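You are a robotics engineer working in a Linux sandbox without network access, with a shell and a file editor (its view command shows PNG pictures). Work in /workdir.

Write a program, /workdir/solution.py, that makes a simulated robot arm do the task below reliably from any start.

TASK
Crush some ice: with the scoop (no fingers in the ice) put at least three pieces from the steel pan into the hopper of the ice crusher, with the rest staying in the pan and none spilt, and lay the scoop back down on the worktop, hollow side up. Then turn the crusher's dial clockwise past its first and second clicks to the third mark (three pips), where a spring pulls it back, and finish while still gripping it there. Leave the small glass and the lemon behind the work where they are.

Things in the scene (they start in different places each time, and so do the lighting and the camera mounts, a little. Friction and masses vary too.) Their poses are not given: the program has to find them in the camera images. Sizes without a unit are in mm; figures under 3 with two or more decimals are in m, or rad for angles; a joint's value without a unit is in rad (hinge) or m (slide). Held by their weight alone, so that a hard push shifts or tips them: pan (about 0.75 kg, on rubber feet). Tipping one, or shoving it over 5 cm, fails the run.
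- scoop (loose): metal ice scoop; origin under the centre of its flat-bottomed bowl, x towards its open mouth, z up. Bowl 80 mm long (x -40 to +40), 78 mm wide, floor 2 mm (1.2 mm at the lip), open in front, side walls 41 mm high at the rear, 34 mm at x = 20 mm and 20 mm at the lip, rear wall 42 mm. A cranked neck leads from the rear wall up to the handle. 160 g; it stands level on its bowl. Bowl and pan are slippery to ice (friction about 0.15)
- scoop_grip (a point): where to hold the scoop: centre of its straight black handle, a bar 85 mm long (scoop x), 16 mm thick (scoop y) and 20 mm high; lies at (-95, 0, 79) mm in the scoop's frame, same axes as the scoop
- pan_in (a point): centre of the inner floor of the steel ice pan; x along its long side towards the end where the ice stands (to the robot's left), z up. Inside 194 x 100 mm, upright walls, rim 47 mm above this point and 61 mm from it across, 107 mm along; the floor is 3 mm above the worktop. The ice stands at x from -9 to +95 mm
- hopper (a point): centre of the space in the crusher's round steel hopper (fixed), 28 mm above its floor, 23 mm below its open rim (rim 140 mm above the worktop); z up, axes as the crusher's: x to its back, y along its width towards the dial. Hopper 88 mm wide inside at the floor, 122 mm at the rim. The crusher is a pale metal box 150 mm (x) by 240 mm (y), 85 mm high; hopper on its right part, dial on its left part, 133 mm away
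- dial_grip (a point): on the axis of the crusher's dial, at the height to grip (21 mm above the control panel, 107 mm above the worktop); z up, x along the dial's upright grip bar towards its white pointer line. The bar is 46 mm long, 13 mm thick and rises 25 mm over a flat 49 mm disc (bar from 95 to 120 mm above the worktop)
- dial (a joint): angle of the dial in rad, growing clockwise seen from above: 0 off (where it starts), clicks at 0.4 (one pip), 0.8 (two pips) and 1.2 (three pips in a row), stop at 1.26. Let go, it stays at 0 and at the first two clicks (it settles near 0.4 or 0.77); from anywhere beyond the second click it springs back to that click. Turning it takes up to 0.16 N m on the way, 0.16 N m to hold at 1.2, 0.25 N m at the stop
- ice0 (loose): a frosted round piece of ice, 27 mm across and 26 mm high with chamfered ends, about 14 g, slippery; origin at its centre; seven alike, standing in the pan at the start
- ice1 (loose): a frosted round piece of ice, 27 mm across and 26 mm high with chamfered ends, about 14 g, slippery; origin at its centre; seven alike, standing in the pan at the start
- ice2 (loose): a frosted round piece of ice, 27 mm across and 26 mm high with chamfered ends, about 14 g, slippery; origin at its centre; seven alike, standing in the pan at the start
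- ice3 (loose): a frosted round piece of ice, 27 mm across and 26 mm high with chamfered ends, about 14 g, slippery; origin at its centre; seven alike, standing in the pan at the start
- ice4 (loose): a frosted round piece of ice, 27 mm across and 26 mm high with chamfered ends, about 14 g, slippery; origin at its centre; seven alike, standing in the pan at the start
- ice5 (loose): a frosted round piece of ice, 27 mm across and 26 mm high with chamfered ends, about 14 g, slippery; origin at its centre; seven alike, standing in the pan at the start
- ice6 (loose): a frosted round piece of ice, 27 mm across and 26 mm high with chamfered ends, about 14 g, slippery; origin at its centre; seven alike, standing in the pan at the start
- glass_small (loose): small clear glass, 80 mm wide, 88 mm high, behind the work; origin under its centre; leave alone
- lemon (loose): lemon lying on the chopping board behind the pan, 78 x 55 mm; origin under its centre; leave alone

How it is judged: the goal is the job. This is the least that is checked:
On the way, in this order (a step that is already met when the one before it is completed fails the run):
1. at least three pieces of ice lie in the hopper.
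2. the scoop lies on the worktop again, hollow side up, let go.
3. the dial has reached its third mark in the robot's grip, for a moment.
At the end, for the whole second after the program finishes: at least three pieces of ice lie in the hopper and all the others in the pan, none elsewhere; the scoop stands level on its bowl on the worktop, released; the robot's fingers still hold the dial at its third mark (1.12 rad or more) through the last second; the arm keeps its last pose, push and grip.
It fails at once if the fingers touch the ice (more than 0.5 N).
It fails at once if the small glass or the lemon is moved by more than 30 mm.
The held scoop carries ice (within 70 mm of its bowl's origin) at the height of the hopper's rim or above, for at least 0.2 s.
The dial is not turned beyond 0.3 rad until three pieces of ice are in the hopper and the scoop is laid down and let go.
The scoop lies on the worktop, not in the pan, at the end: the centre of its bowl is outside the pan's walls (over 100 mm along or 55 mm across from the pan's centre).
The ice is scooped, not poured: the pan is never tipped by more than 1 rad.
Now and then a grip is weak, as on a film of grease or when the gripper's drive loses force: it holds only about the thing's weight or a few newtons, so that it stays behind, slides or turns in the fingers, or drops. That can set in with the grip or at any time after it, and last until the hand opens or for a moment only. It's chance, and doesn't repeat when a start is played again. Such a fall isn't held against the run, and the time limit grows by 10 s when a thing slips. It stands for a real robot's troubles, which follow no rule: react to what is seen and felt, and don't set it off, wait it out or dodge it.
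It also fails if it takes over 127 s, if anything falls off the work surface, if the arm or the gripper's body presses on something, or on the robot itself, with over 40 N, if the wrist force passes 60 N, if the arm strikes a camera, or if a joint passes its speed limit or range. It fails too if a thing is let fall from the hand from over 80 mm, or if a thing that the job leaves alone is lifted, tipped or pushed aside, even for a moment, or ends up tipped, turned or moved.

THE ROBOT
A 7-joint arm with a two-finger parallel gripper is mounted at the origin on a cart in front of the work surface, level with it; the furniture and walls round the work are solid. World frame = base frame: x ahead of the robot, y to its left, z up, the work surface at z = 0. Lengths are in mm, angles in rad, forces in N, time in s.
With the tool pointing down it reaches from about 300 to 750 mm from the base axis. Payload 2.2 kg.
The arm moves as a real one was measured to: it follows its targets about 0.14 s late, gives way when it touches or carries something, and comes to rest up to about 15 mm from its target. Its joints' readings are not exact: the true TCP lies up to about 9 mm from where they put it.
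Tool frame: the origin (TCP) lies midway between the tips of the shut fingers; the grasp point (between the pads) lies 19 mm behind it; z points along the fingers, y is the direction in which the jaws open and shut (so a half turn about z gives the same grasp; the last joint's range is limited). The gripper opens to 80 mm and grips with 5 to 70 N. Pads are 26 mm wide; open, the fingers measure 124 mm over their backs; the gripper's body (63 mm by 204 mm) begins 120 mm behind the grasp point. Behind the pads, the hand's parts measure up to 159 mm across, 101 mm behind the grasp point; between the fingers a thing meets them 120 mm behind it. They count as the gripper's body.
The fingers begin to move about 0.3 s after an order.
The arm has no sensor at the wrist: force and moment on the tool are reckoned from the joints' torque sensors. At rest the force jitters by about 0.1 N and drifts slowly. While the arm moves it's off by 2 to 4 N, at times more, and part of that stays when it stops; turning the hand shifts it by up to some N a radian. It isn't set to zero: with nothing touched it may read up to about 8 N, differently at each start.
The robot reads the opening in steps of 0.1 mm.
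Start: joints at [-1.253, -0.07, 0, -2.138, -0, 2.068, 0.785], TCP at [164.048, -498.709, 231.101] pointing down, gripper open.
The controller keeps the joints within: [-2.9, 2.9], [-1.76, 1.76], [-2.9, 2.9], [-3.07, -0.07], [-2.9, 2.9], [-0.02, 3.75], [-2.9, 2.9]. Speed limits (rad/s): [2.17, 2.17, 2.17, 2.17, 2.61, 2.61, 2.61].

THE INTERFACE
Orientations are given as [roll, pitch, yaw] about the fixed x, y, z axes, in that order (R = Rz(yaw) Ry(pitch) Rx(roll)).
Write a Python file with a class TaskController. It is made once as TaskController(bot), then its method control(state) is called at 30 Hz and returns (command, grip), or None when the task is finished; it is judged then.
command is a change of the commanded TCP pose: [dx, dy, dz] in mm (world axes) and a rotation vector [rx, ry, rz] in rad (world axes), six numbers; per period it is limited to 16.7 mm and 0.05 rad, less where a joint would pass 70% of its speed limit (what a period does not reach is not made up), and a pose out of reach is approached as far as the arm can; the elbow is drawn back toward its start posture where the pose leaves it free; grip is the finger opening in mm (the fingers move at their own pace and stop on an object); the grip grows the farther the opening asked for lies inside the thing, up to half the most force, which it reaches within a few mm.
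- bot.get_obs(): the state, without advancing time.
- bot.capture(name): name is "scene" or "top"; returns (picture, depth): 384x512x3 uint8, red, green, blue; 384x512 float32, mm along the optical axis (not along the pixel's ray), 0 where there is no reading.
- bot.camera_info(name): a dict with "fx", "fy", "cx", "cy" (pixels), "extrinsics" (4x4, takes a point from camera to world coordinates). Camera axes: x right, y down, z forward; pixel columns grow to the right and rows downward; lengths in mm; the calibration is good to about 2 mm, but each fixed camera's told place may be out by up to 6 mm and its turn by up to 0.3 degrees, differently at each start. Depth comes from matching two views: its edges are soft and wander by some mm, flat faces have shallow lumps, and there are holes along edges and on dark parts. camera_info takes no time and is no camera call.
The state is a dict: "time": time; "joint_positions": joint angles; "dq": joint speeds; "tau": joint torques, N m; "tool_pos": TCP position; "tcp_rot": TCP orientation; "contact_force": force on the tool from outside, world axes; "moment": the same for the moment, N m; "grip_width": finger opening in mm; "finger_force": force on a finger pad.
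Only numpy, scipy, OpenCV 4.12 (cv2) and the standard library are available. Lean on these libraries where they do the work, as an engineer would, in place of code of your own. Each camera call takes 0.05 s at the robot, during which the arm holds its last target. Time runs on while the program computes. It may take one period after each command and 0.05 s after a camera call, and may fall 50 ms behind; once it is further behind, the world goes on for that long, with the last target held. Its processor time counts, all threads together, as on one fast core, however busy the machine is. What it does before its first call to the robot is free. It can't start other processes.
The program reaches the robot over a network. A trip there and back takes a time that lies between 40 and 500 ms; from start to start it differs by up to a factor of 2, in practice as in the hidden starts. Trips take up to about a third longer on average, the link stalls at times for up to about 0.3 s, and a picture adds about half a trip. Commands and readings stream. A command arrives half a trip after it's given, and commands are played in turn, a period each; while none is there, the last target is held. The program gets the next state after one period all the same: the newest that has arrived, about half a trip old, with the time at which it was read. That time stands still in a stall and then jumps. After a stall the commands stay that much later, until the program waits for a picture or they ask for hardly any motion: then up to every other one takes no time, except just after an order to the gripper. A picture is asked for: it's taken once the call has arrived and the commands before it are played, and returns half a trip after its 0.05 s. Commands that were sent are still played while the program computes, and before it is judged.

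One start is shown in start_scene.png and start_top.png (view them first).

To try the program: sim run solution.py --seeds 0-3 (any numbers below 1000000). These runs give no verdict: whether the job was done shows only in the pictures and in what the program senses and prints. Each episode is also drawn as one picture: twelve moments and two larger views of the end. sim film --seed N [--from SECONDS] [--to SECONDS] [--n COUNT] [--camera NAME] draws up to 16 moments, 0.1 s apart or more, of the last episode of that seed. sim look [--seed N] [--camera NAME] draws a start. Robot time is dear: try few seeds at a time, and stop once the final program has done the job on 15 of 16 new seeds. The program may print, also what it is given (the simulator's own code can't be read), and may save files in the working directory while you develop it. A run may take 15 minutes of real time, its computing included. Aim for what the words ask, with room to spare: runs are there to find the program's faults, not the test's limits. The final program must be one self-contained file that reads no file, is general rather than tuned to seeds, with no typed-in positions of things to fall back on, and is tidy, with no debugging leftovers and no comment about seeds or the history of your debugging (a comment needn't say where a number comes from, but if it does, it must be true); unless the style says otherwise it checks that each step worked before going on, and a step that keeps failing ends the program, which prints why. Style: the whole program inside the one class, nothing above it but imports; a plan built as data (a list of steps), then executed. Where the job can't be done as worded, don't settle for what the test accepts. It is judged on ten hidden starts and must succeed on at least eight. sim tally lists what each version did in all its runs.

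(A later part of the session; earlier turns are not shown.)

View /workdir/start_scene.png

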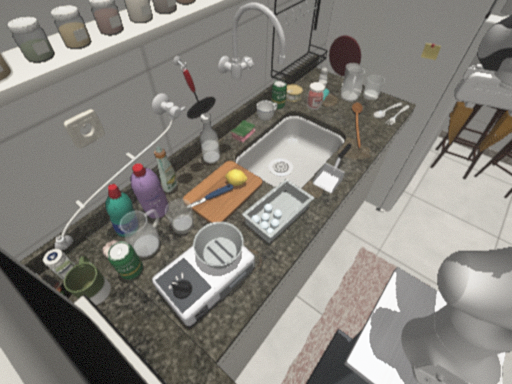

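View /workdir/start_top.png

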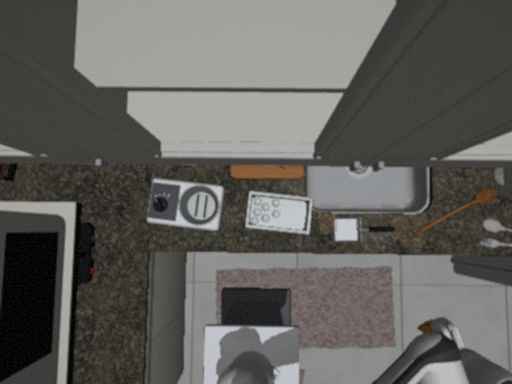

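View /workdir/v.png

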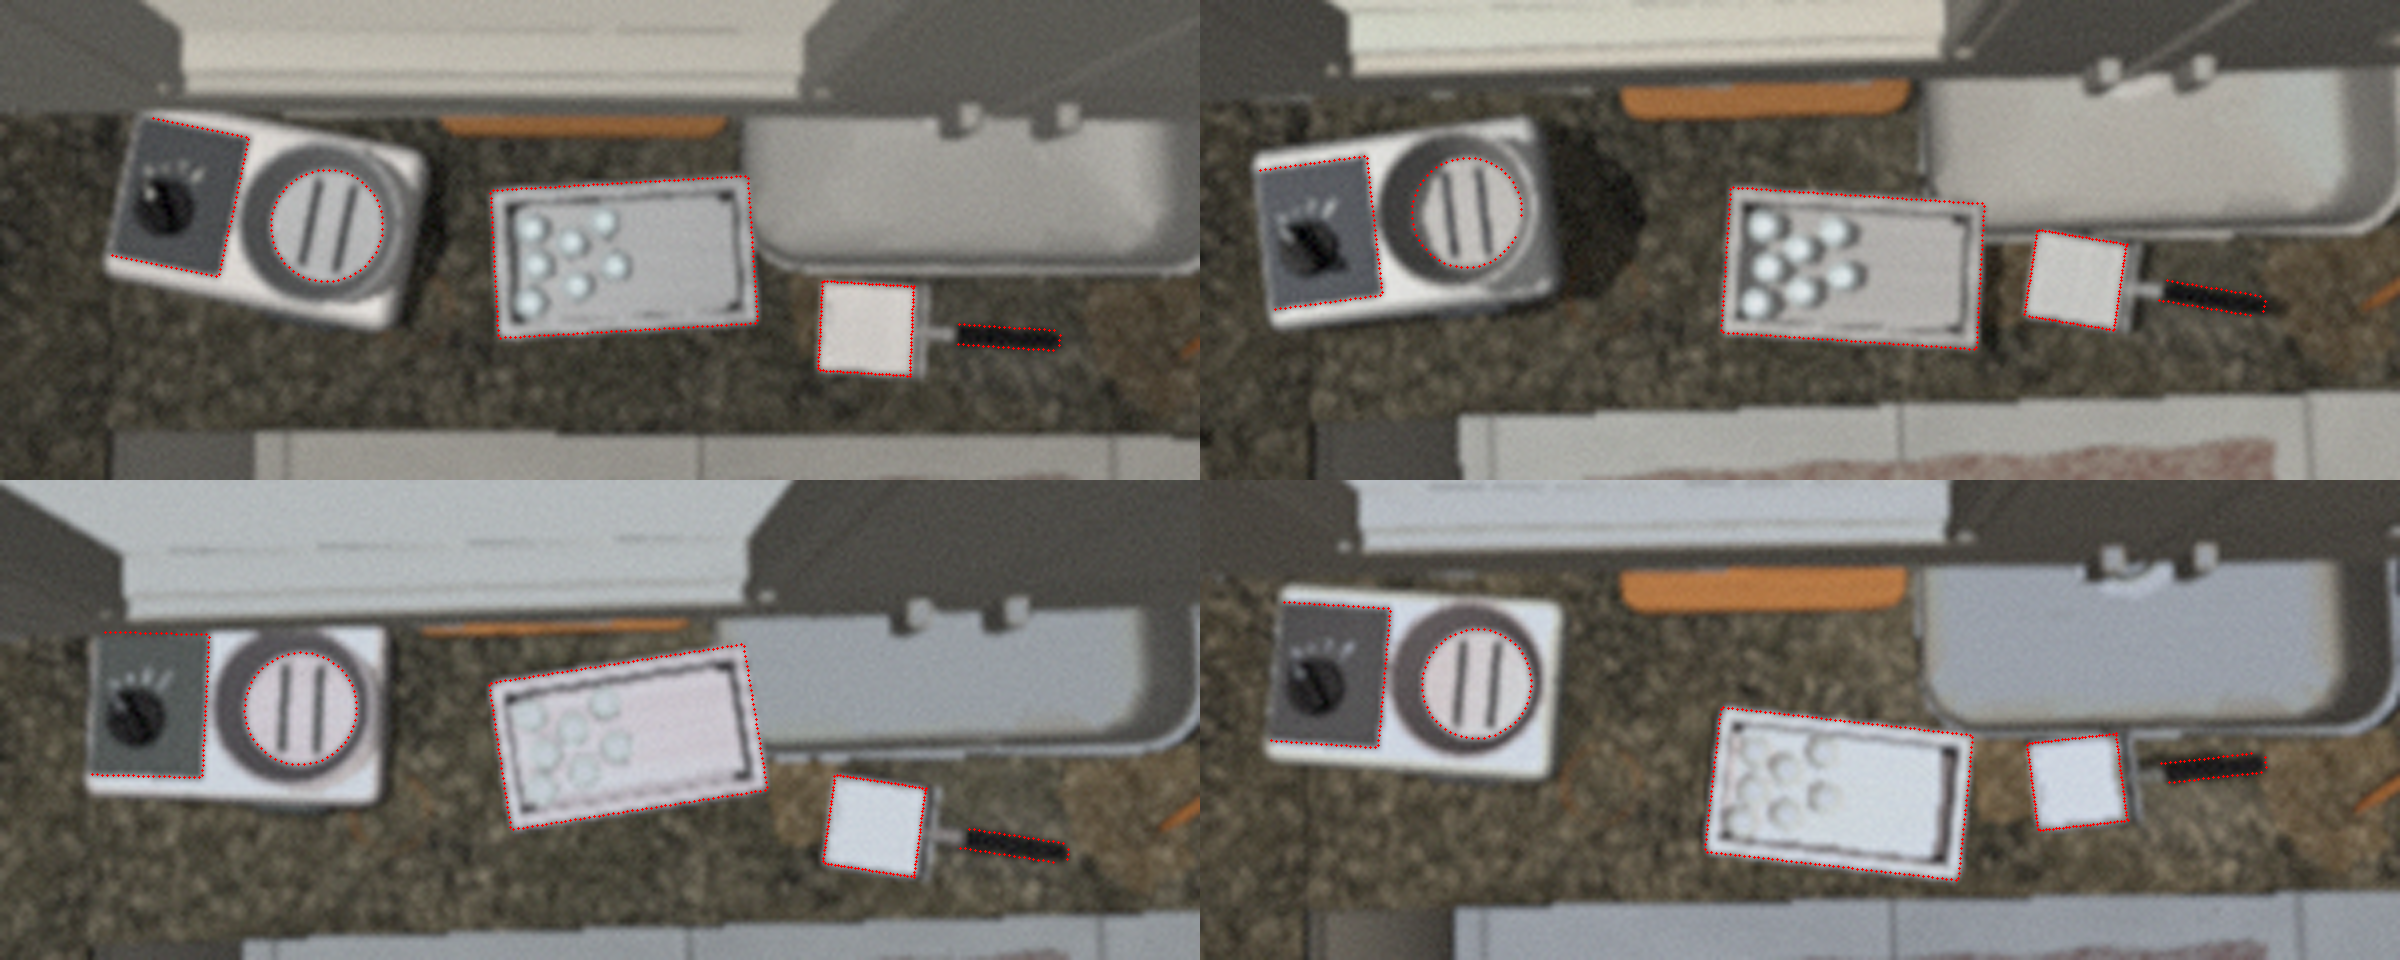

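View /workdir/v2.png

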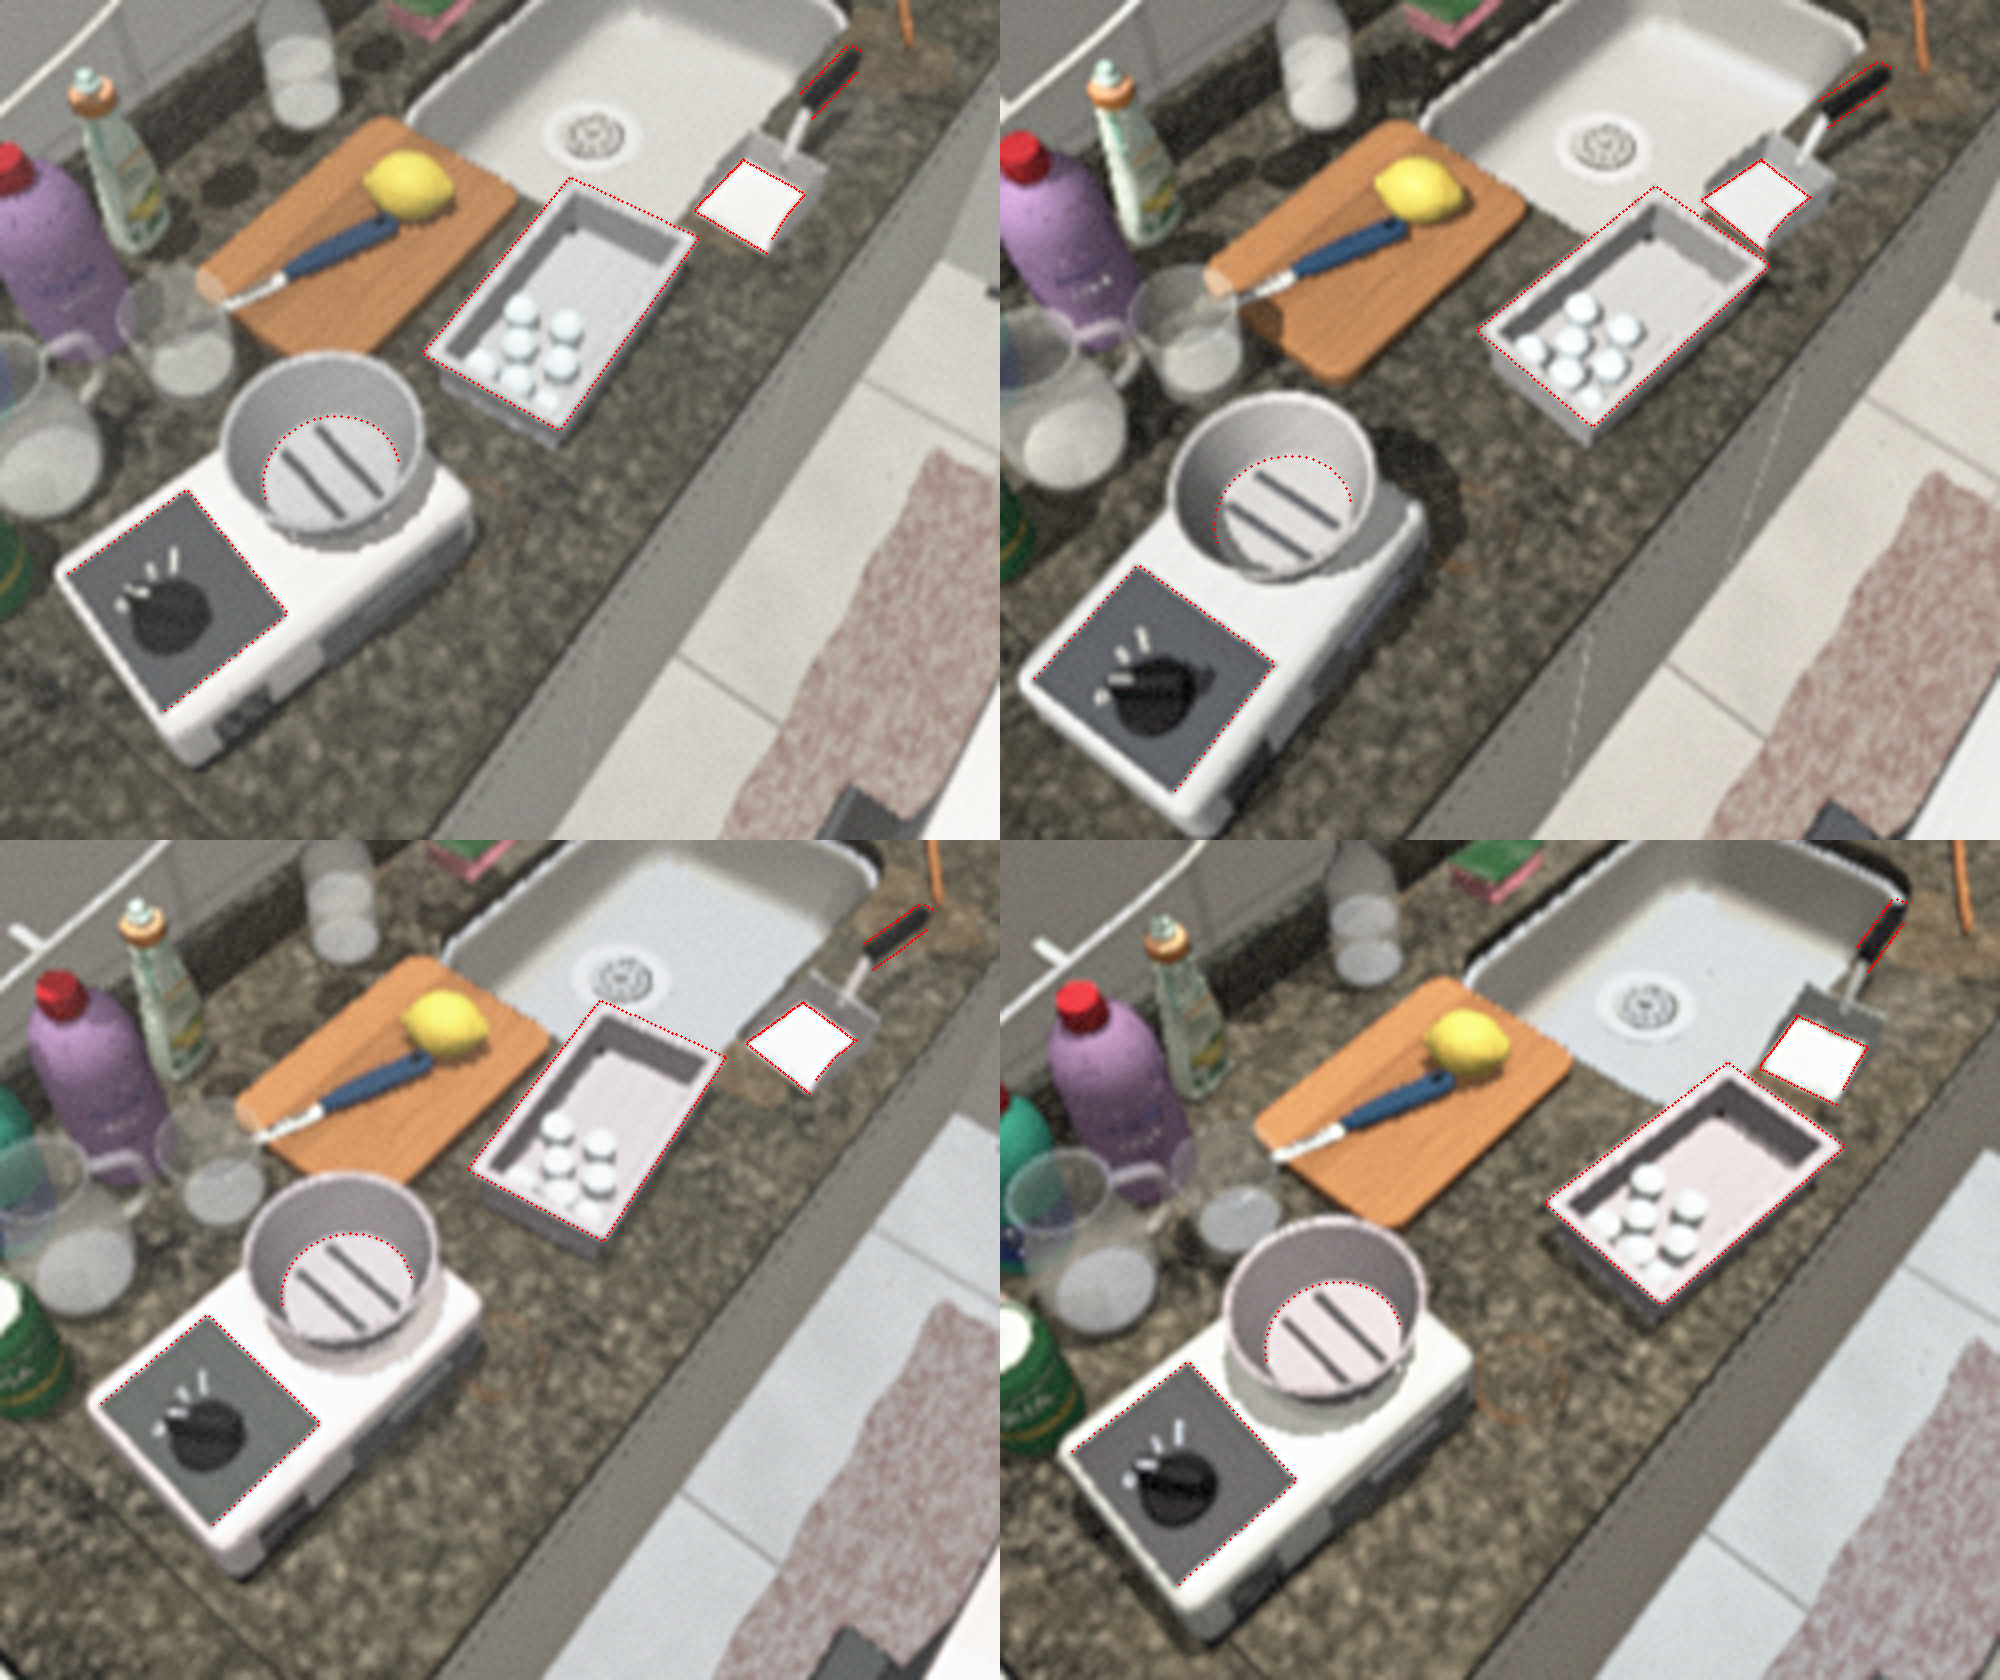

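```bash
cd /workdir; cat > exp1_tail.py <<'E'

    def __init__(self, bot):
        cv2.setNumThreads(1)
        self.bot=bot; self.cameras={n:dict(bot.camera_info(n)) for n in self.CAMERAS}
        self.g=80; self.log=[]; self.pics=[]; self.run=self.main(); self.target=None; self.tag=''
    def tool(self):
        r=self.state['tcp_rot']; return self.frame(self.state['tool_pos'],r[2],r[1],r[0])
    def control(self,st):
        self.state=st
        if self.target is None: self.target=self.tool()
        goal=next(self.run,None)
        if goal is None:
            import pickle; pickle.dump(dict(log=self.log,pics=self.pics,cams=self.cameras,P=self.P,H=self.H),open('/workdir/data/e1.pkl','wb')); return None
        d=self.difference(goal,self.target); self.target=goal
        self.log.append((self.tag,st,goal,self.g))
        return d,self.g
    def move(self,goal,T):
        a=self.target; d=self.difference(goal,a); n=int(T*30)
        for i in range(1,n+1):
            s=i/n; yield self.nudge(a,d*(s*s*(3-2*s)))
    def wait(self,T):
        for i in range(int(T*30)): yield self.target
    def go(self,tag,goal,T,k=2):
        self.tag=tag
        yield from self.move(goal,T)
        for i in range(k+1):
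            yield from self.wait(1.0)
            e=self.difference(goal,self.tool()); print(tag,round(self.state['time'],1),e.round(3),self.state['contact_force'].round(1),self.state['moment'].round(2),self.state['grip_width'],self.state['finger_force'])
            if i<k: yield from self.move(self.nudge(self.target,e),.2)
    def snap(self):
        v=self.look(); self.pics.append((self.tag,v,self.tool()))
    def main(self):
        np.set_printoptions(suppress=True,linewidth=200)
        views=self.look(); maps=self.plan_view(views['top']); P={}
        for th in('pan','crusher','scoop'):
            P[th]=self.refine_standing(th,self.search(th,maps)[1],{'top':views['top']})[0]
        P,sup=self.align_cameras(P,views); P,sup=self.align_cameras(P,views); self.P=P
        G=self.frame((-95,0,62),roll=np.pi); up=lambda p,h:self.nudge(p,np.array([0,0,h,0,0,0.]))
        yield from self.go('hover',up(P['scoop']@G,70),3.2)
        self.snap()
        yield from self.go('down',P['scoop']@G,1.2)
        self.g=0; self.tag='close'; yield from self.wait(2)
        self.snap()
        H=self.H=np.linalg.inv(P['scoop'])@self.tool()
        yield from self.go('lift',up(P['scoop']@H,80),1.2,0); self.snap()
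        lip=lambda x,z,p:P['pan']@self.frame((x,0,z),pitch=p)@self.frame((-40,0,0))@H
        yield from self.go('pan',lip(-20,75,.55),2); self.snap()
        yield from self.go('low',lip(-20,20,.55),1.5,1); self.snap()
        self.tag='touch'; yield from self.move(up(self.target,-24),3); yield from self.wait(1); self.snap()
        yield from self.go('up',lip(-20,80,.55),1.5,0); self.snap()
        yield from self.go('level',lip(-20,80,-.3),1.5,0); self.snap()
        h=self.apply(P['crusher'],self.HOPPER)
        yield from self.go('high',lip(20,180,-.3),1.5,0)
        hop=lambda x,z,p:self.frame(h,1.5)@self.frame((x,0,z),pitch=p)@self.frame((-40,0,0))@H
        yield from self.go('hop',hop(-15,45,-.2),2,0); self.snap()
        yield from self.go('pour',hop(-15,20,.5),2,0); self.snap()
E
cat percep.py exp1_tail.py > exp1.py; sim run exp1.py --seeds 0-0; ls pics
```

```text
seed 0: stopped at 54.00 s: the program stopped with an error, or used up its computing time (54.0 s, 1.02 s of it while the program computed)
  peaks (forces smoothed over 0.04 s; joint_speed as a share of its limit): {'wrist_N': 2.54, 'joint_speed': 0.44}
  printed:
    Traceback (most recent call last):
      File "/workdir/exp1.py", line 290, in control
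        import pickle; pickle.dump(dict(log=self.log,pics=self.pics,cams=self.cameras,P=self.P,H=self.H),open('/workdir/data/e1.pkl','wb')); return None
                       ~~~~~~~~~~~^^^^^^^^^^^^^^^^^^^^^^^^^^^^^^^^^^^^^^^^^^^^^^^^^^^^^^^^^^^^^^^^^^^^^^^^^^^^^^^^^^^^^^^^^^^^^^^^^^^^^^^^^
    OSError: [Errno 27] File too large
    hover 6.0 [ 4.575 -5.569  1.161 -0.004 -0.003  0.014] [ -5.  -14.4  -2.9] [-2.65  0.75  0.77] 79.992 0.0
    hover 7.1 [ 1.345  2.443 -0.003  0.012 -0.006 -0.004] [ -7.  -12.8  -2.5] [-2.33  1.09  0.71] 79.992 0.0
    hover 8.4 [ 0.033  1.059  0.15   0.004 -0.001 -0.001] [ -4.6 -14.1  -2.2] [-2.59  0.71  0.73] 79.992 0.0
    down 11.6 [ 0.952  0.3    0.481  0.    -0.01  -0.003] [ -6.1 -14.5  -4.1] [-2.68  0.85  0.79] 79.992 0.0
    down 12.7 [-0.755  1.439  0.369  0.003 -0.003  0.002] [ -5.6 -13.6  -2.8] [-2.5   0.85  0.73] 79.992 0.0
    down 14.0 [-0.765  0.369  1.281  0.    -0.001  0.006] [ -7.5 -14.5  -2.2] [-2.67  1.21  0.8 ] 79.992 0.0
    lift 19.1 [-0.381  1.269 10.801  0.005 -0.003 -0.001] [ -5.4 -14.9  -5. ] [-2.86  0.77  0.78] 13.837 34.992046505212784
    pan 23.0 [-1.297 -3.491 15.246 -0.027 -0.014 -0.007] [ -4.1 -14.1  -0. ] [-1.25  0.78  0.32] 13.837 34.99213859438896
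    pan 24.1 [-1.161 -0.333 -2.148  0.     0.001 -0.002] [ -4.4 -14.4  -2.9] [-0.99  0.73  0.27] 13.837 34.991970509290695
    pan 25.4 [-0.731  0.975 -2.347  0.003  0.001  0.001] [ -4.2 -14.7  -1.6] [-1.12  0.75  0.28] 13.837 34.992142617702484
    low 29.1 [ 2.063 -1.818  4.6   -0.015 -0.018 -0.001] [ -3.5 -13.9  -0. ] [-1.19  0.69  0.35] 13.837 34.9919293820858
    low 30.1 [-1.388 -0.006  2.265 -0.    -0.003  0.001] [ -5.1 -13.6   0.5] [-1.11  0.96  0.18] 13.837 34.99204337596893
    up 38.8 [-2.535  1.797 12.051  0.007  0.005  0.003] [ -2.9 -15.1  -1. ] [-1.22  0.57  0.4 ] 13.837 34.993750154972076
    level 42.4 [ 5.198 -3.082  5.435  0.014 -0.012  0.001] [ -4.9 -16.1  -6.7] [-3.86  0.47  1.14] 13.837 34.99420166015625
    high 45.8 [-3.977 -1.298 10.864 -0.005  0.01  -0.01 ] [ -5.4 -14.6  -7.1] [-3.7   0.55  1.05] 13.837 34.99426916241646
    hop 48.9 [-4.669 -1.79   8.353 -0.019 -0.014 -0.013] [ -5.2 -13.7  -5.1] [-3.24  0.71  0.93] 13.837 34.99432906508446
    pour 52.8 [ 3.792 -0.699  9.023 -0.02  -0.009 -0.008] [ -4.1 -15.   -2. ] [-1.37  0.55  0.53] 13.837 34.99432906508446
seed 0 drawn, picture: /workdir/pics/film_9_0.png
1 run
film_9_0.png
look_2.png
```

View /workdir/pics/film_9_0.png

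```bash
cd /workdir; ls -la data; python3 - <<'E'
import pickle,io,pickletools
class U(pickle._Unpickler): pass
u=U(open('data/e1.pkl','rb'))
try: u.load()
except Exception as e: print(e)
st=u.metastack+[u.stack]
print([[type(x) for x in s][:8] for s in st][:5])
log=st[1][1]; print(len(log))
pics=[x for x in st[2] if isinstance(x,tuple)]; print(len(pics))
pickle.dump(dict(log=log,pics=pics),open('data/e1b.pkl','wb'))
E
```

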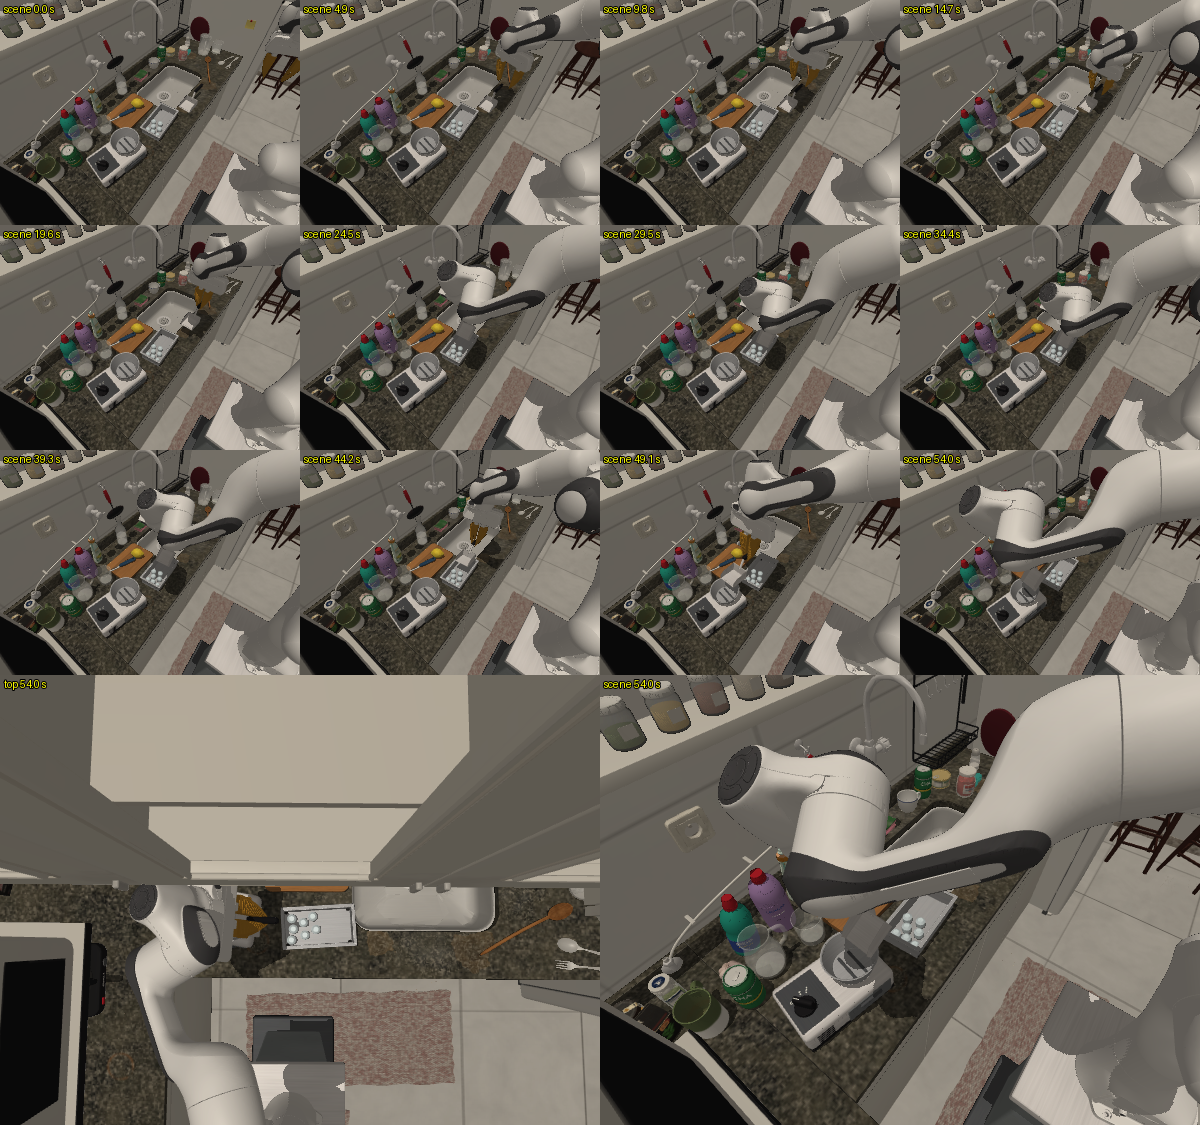

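```text
total 130092
drwxr-xr-x 2 agent agent     4096 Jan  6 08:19 .
drwxr-xr-x 4 agent agent     4096 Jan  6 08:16 ..
-rw-r--r-- 1 agent agent     1326 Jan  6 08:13 coarse.pkl
-rw-r--r-- 1 agent agent 67108864 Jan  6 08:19 e1.pkl
-rw-r--r-- 1 agent agent  8259407 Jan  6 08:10 g0.pkl
-rw-r--r-- 1 agent agent  8259407 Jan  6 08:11 g1.pkl
-rw-r--r-- 1 agent agent  8259407 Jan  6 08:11 g2.pkl
-rw-r--r-- 1 agent agent  8259407 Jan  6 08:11 g3.pkl
-rw-r--r-- 1 agent agent  8259407 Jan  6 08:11 g4.pkl
-rw-r--r-- 1 agent agent  8259407 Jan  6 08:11 g5.pkl
-rw-r--r-- 1 agent agent  8259407 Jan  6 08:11 g6.pkl
-rw-r--r-- 1 agent agent  8259407 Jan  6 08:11 g7.pkl

[[<class 'dict'>], [<class 'str'>, <class 'list'>, <class 'str'>, <class 'list'>], [<class 'tuple'>, <class 'tuple'>, <class 'tuple'>, <class 'tuple'>, <class 'tuple'>, <class 'tuple'>, <class 'tuple'>, <class 'tuple'>], [<class 'str'>, <class 'dict'>], [<class 'str'>, <class 'numpy.ndarray'>, <class 'str'>, <class 'numpy.ndarray'>, <class 'str'>, <class 'numpy.ndarray'>]]
1260
8
```

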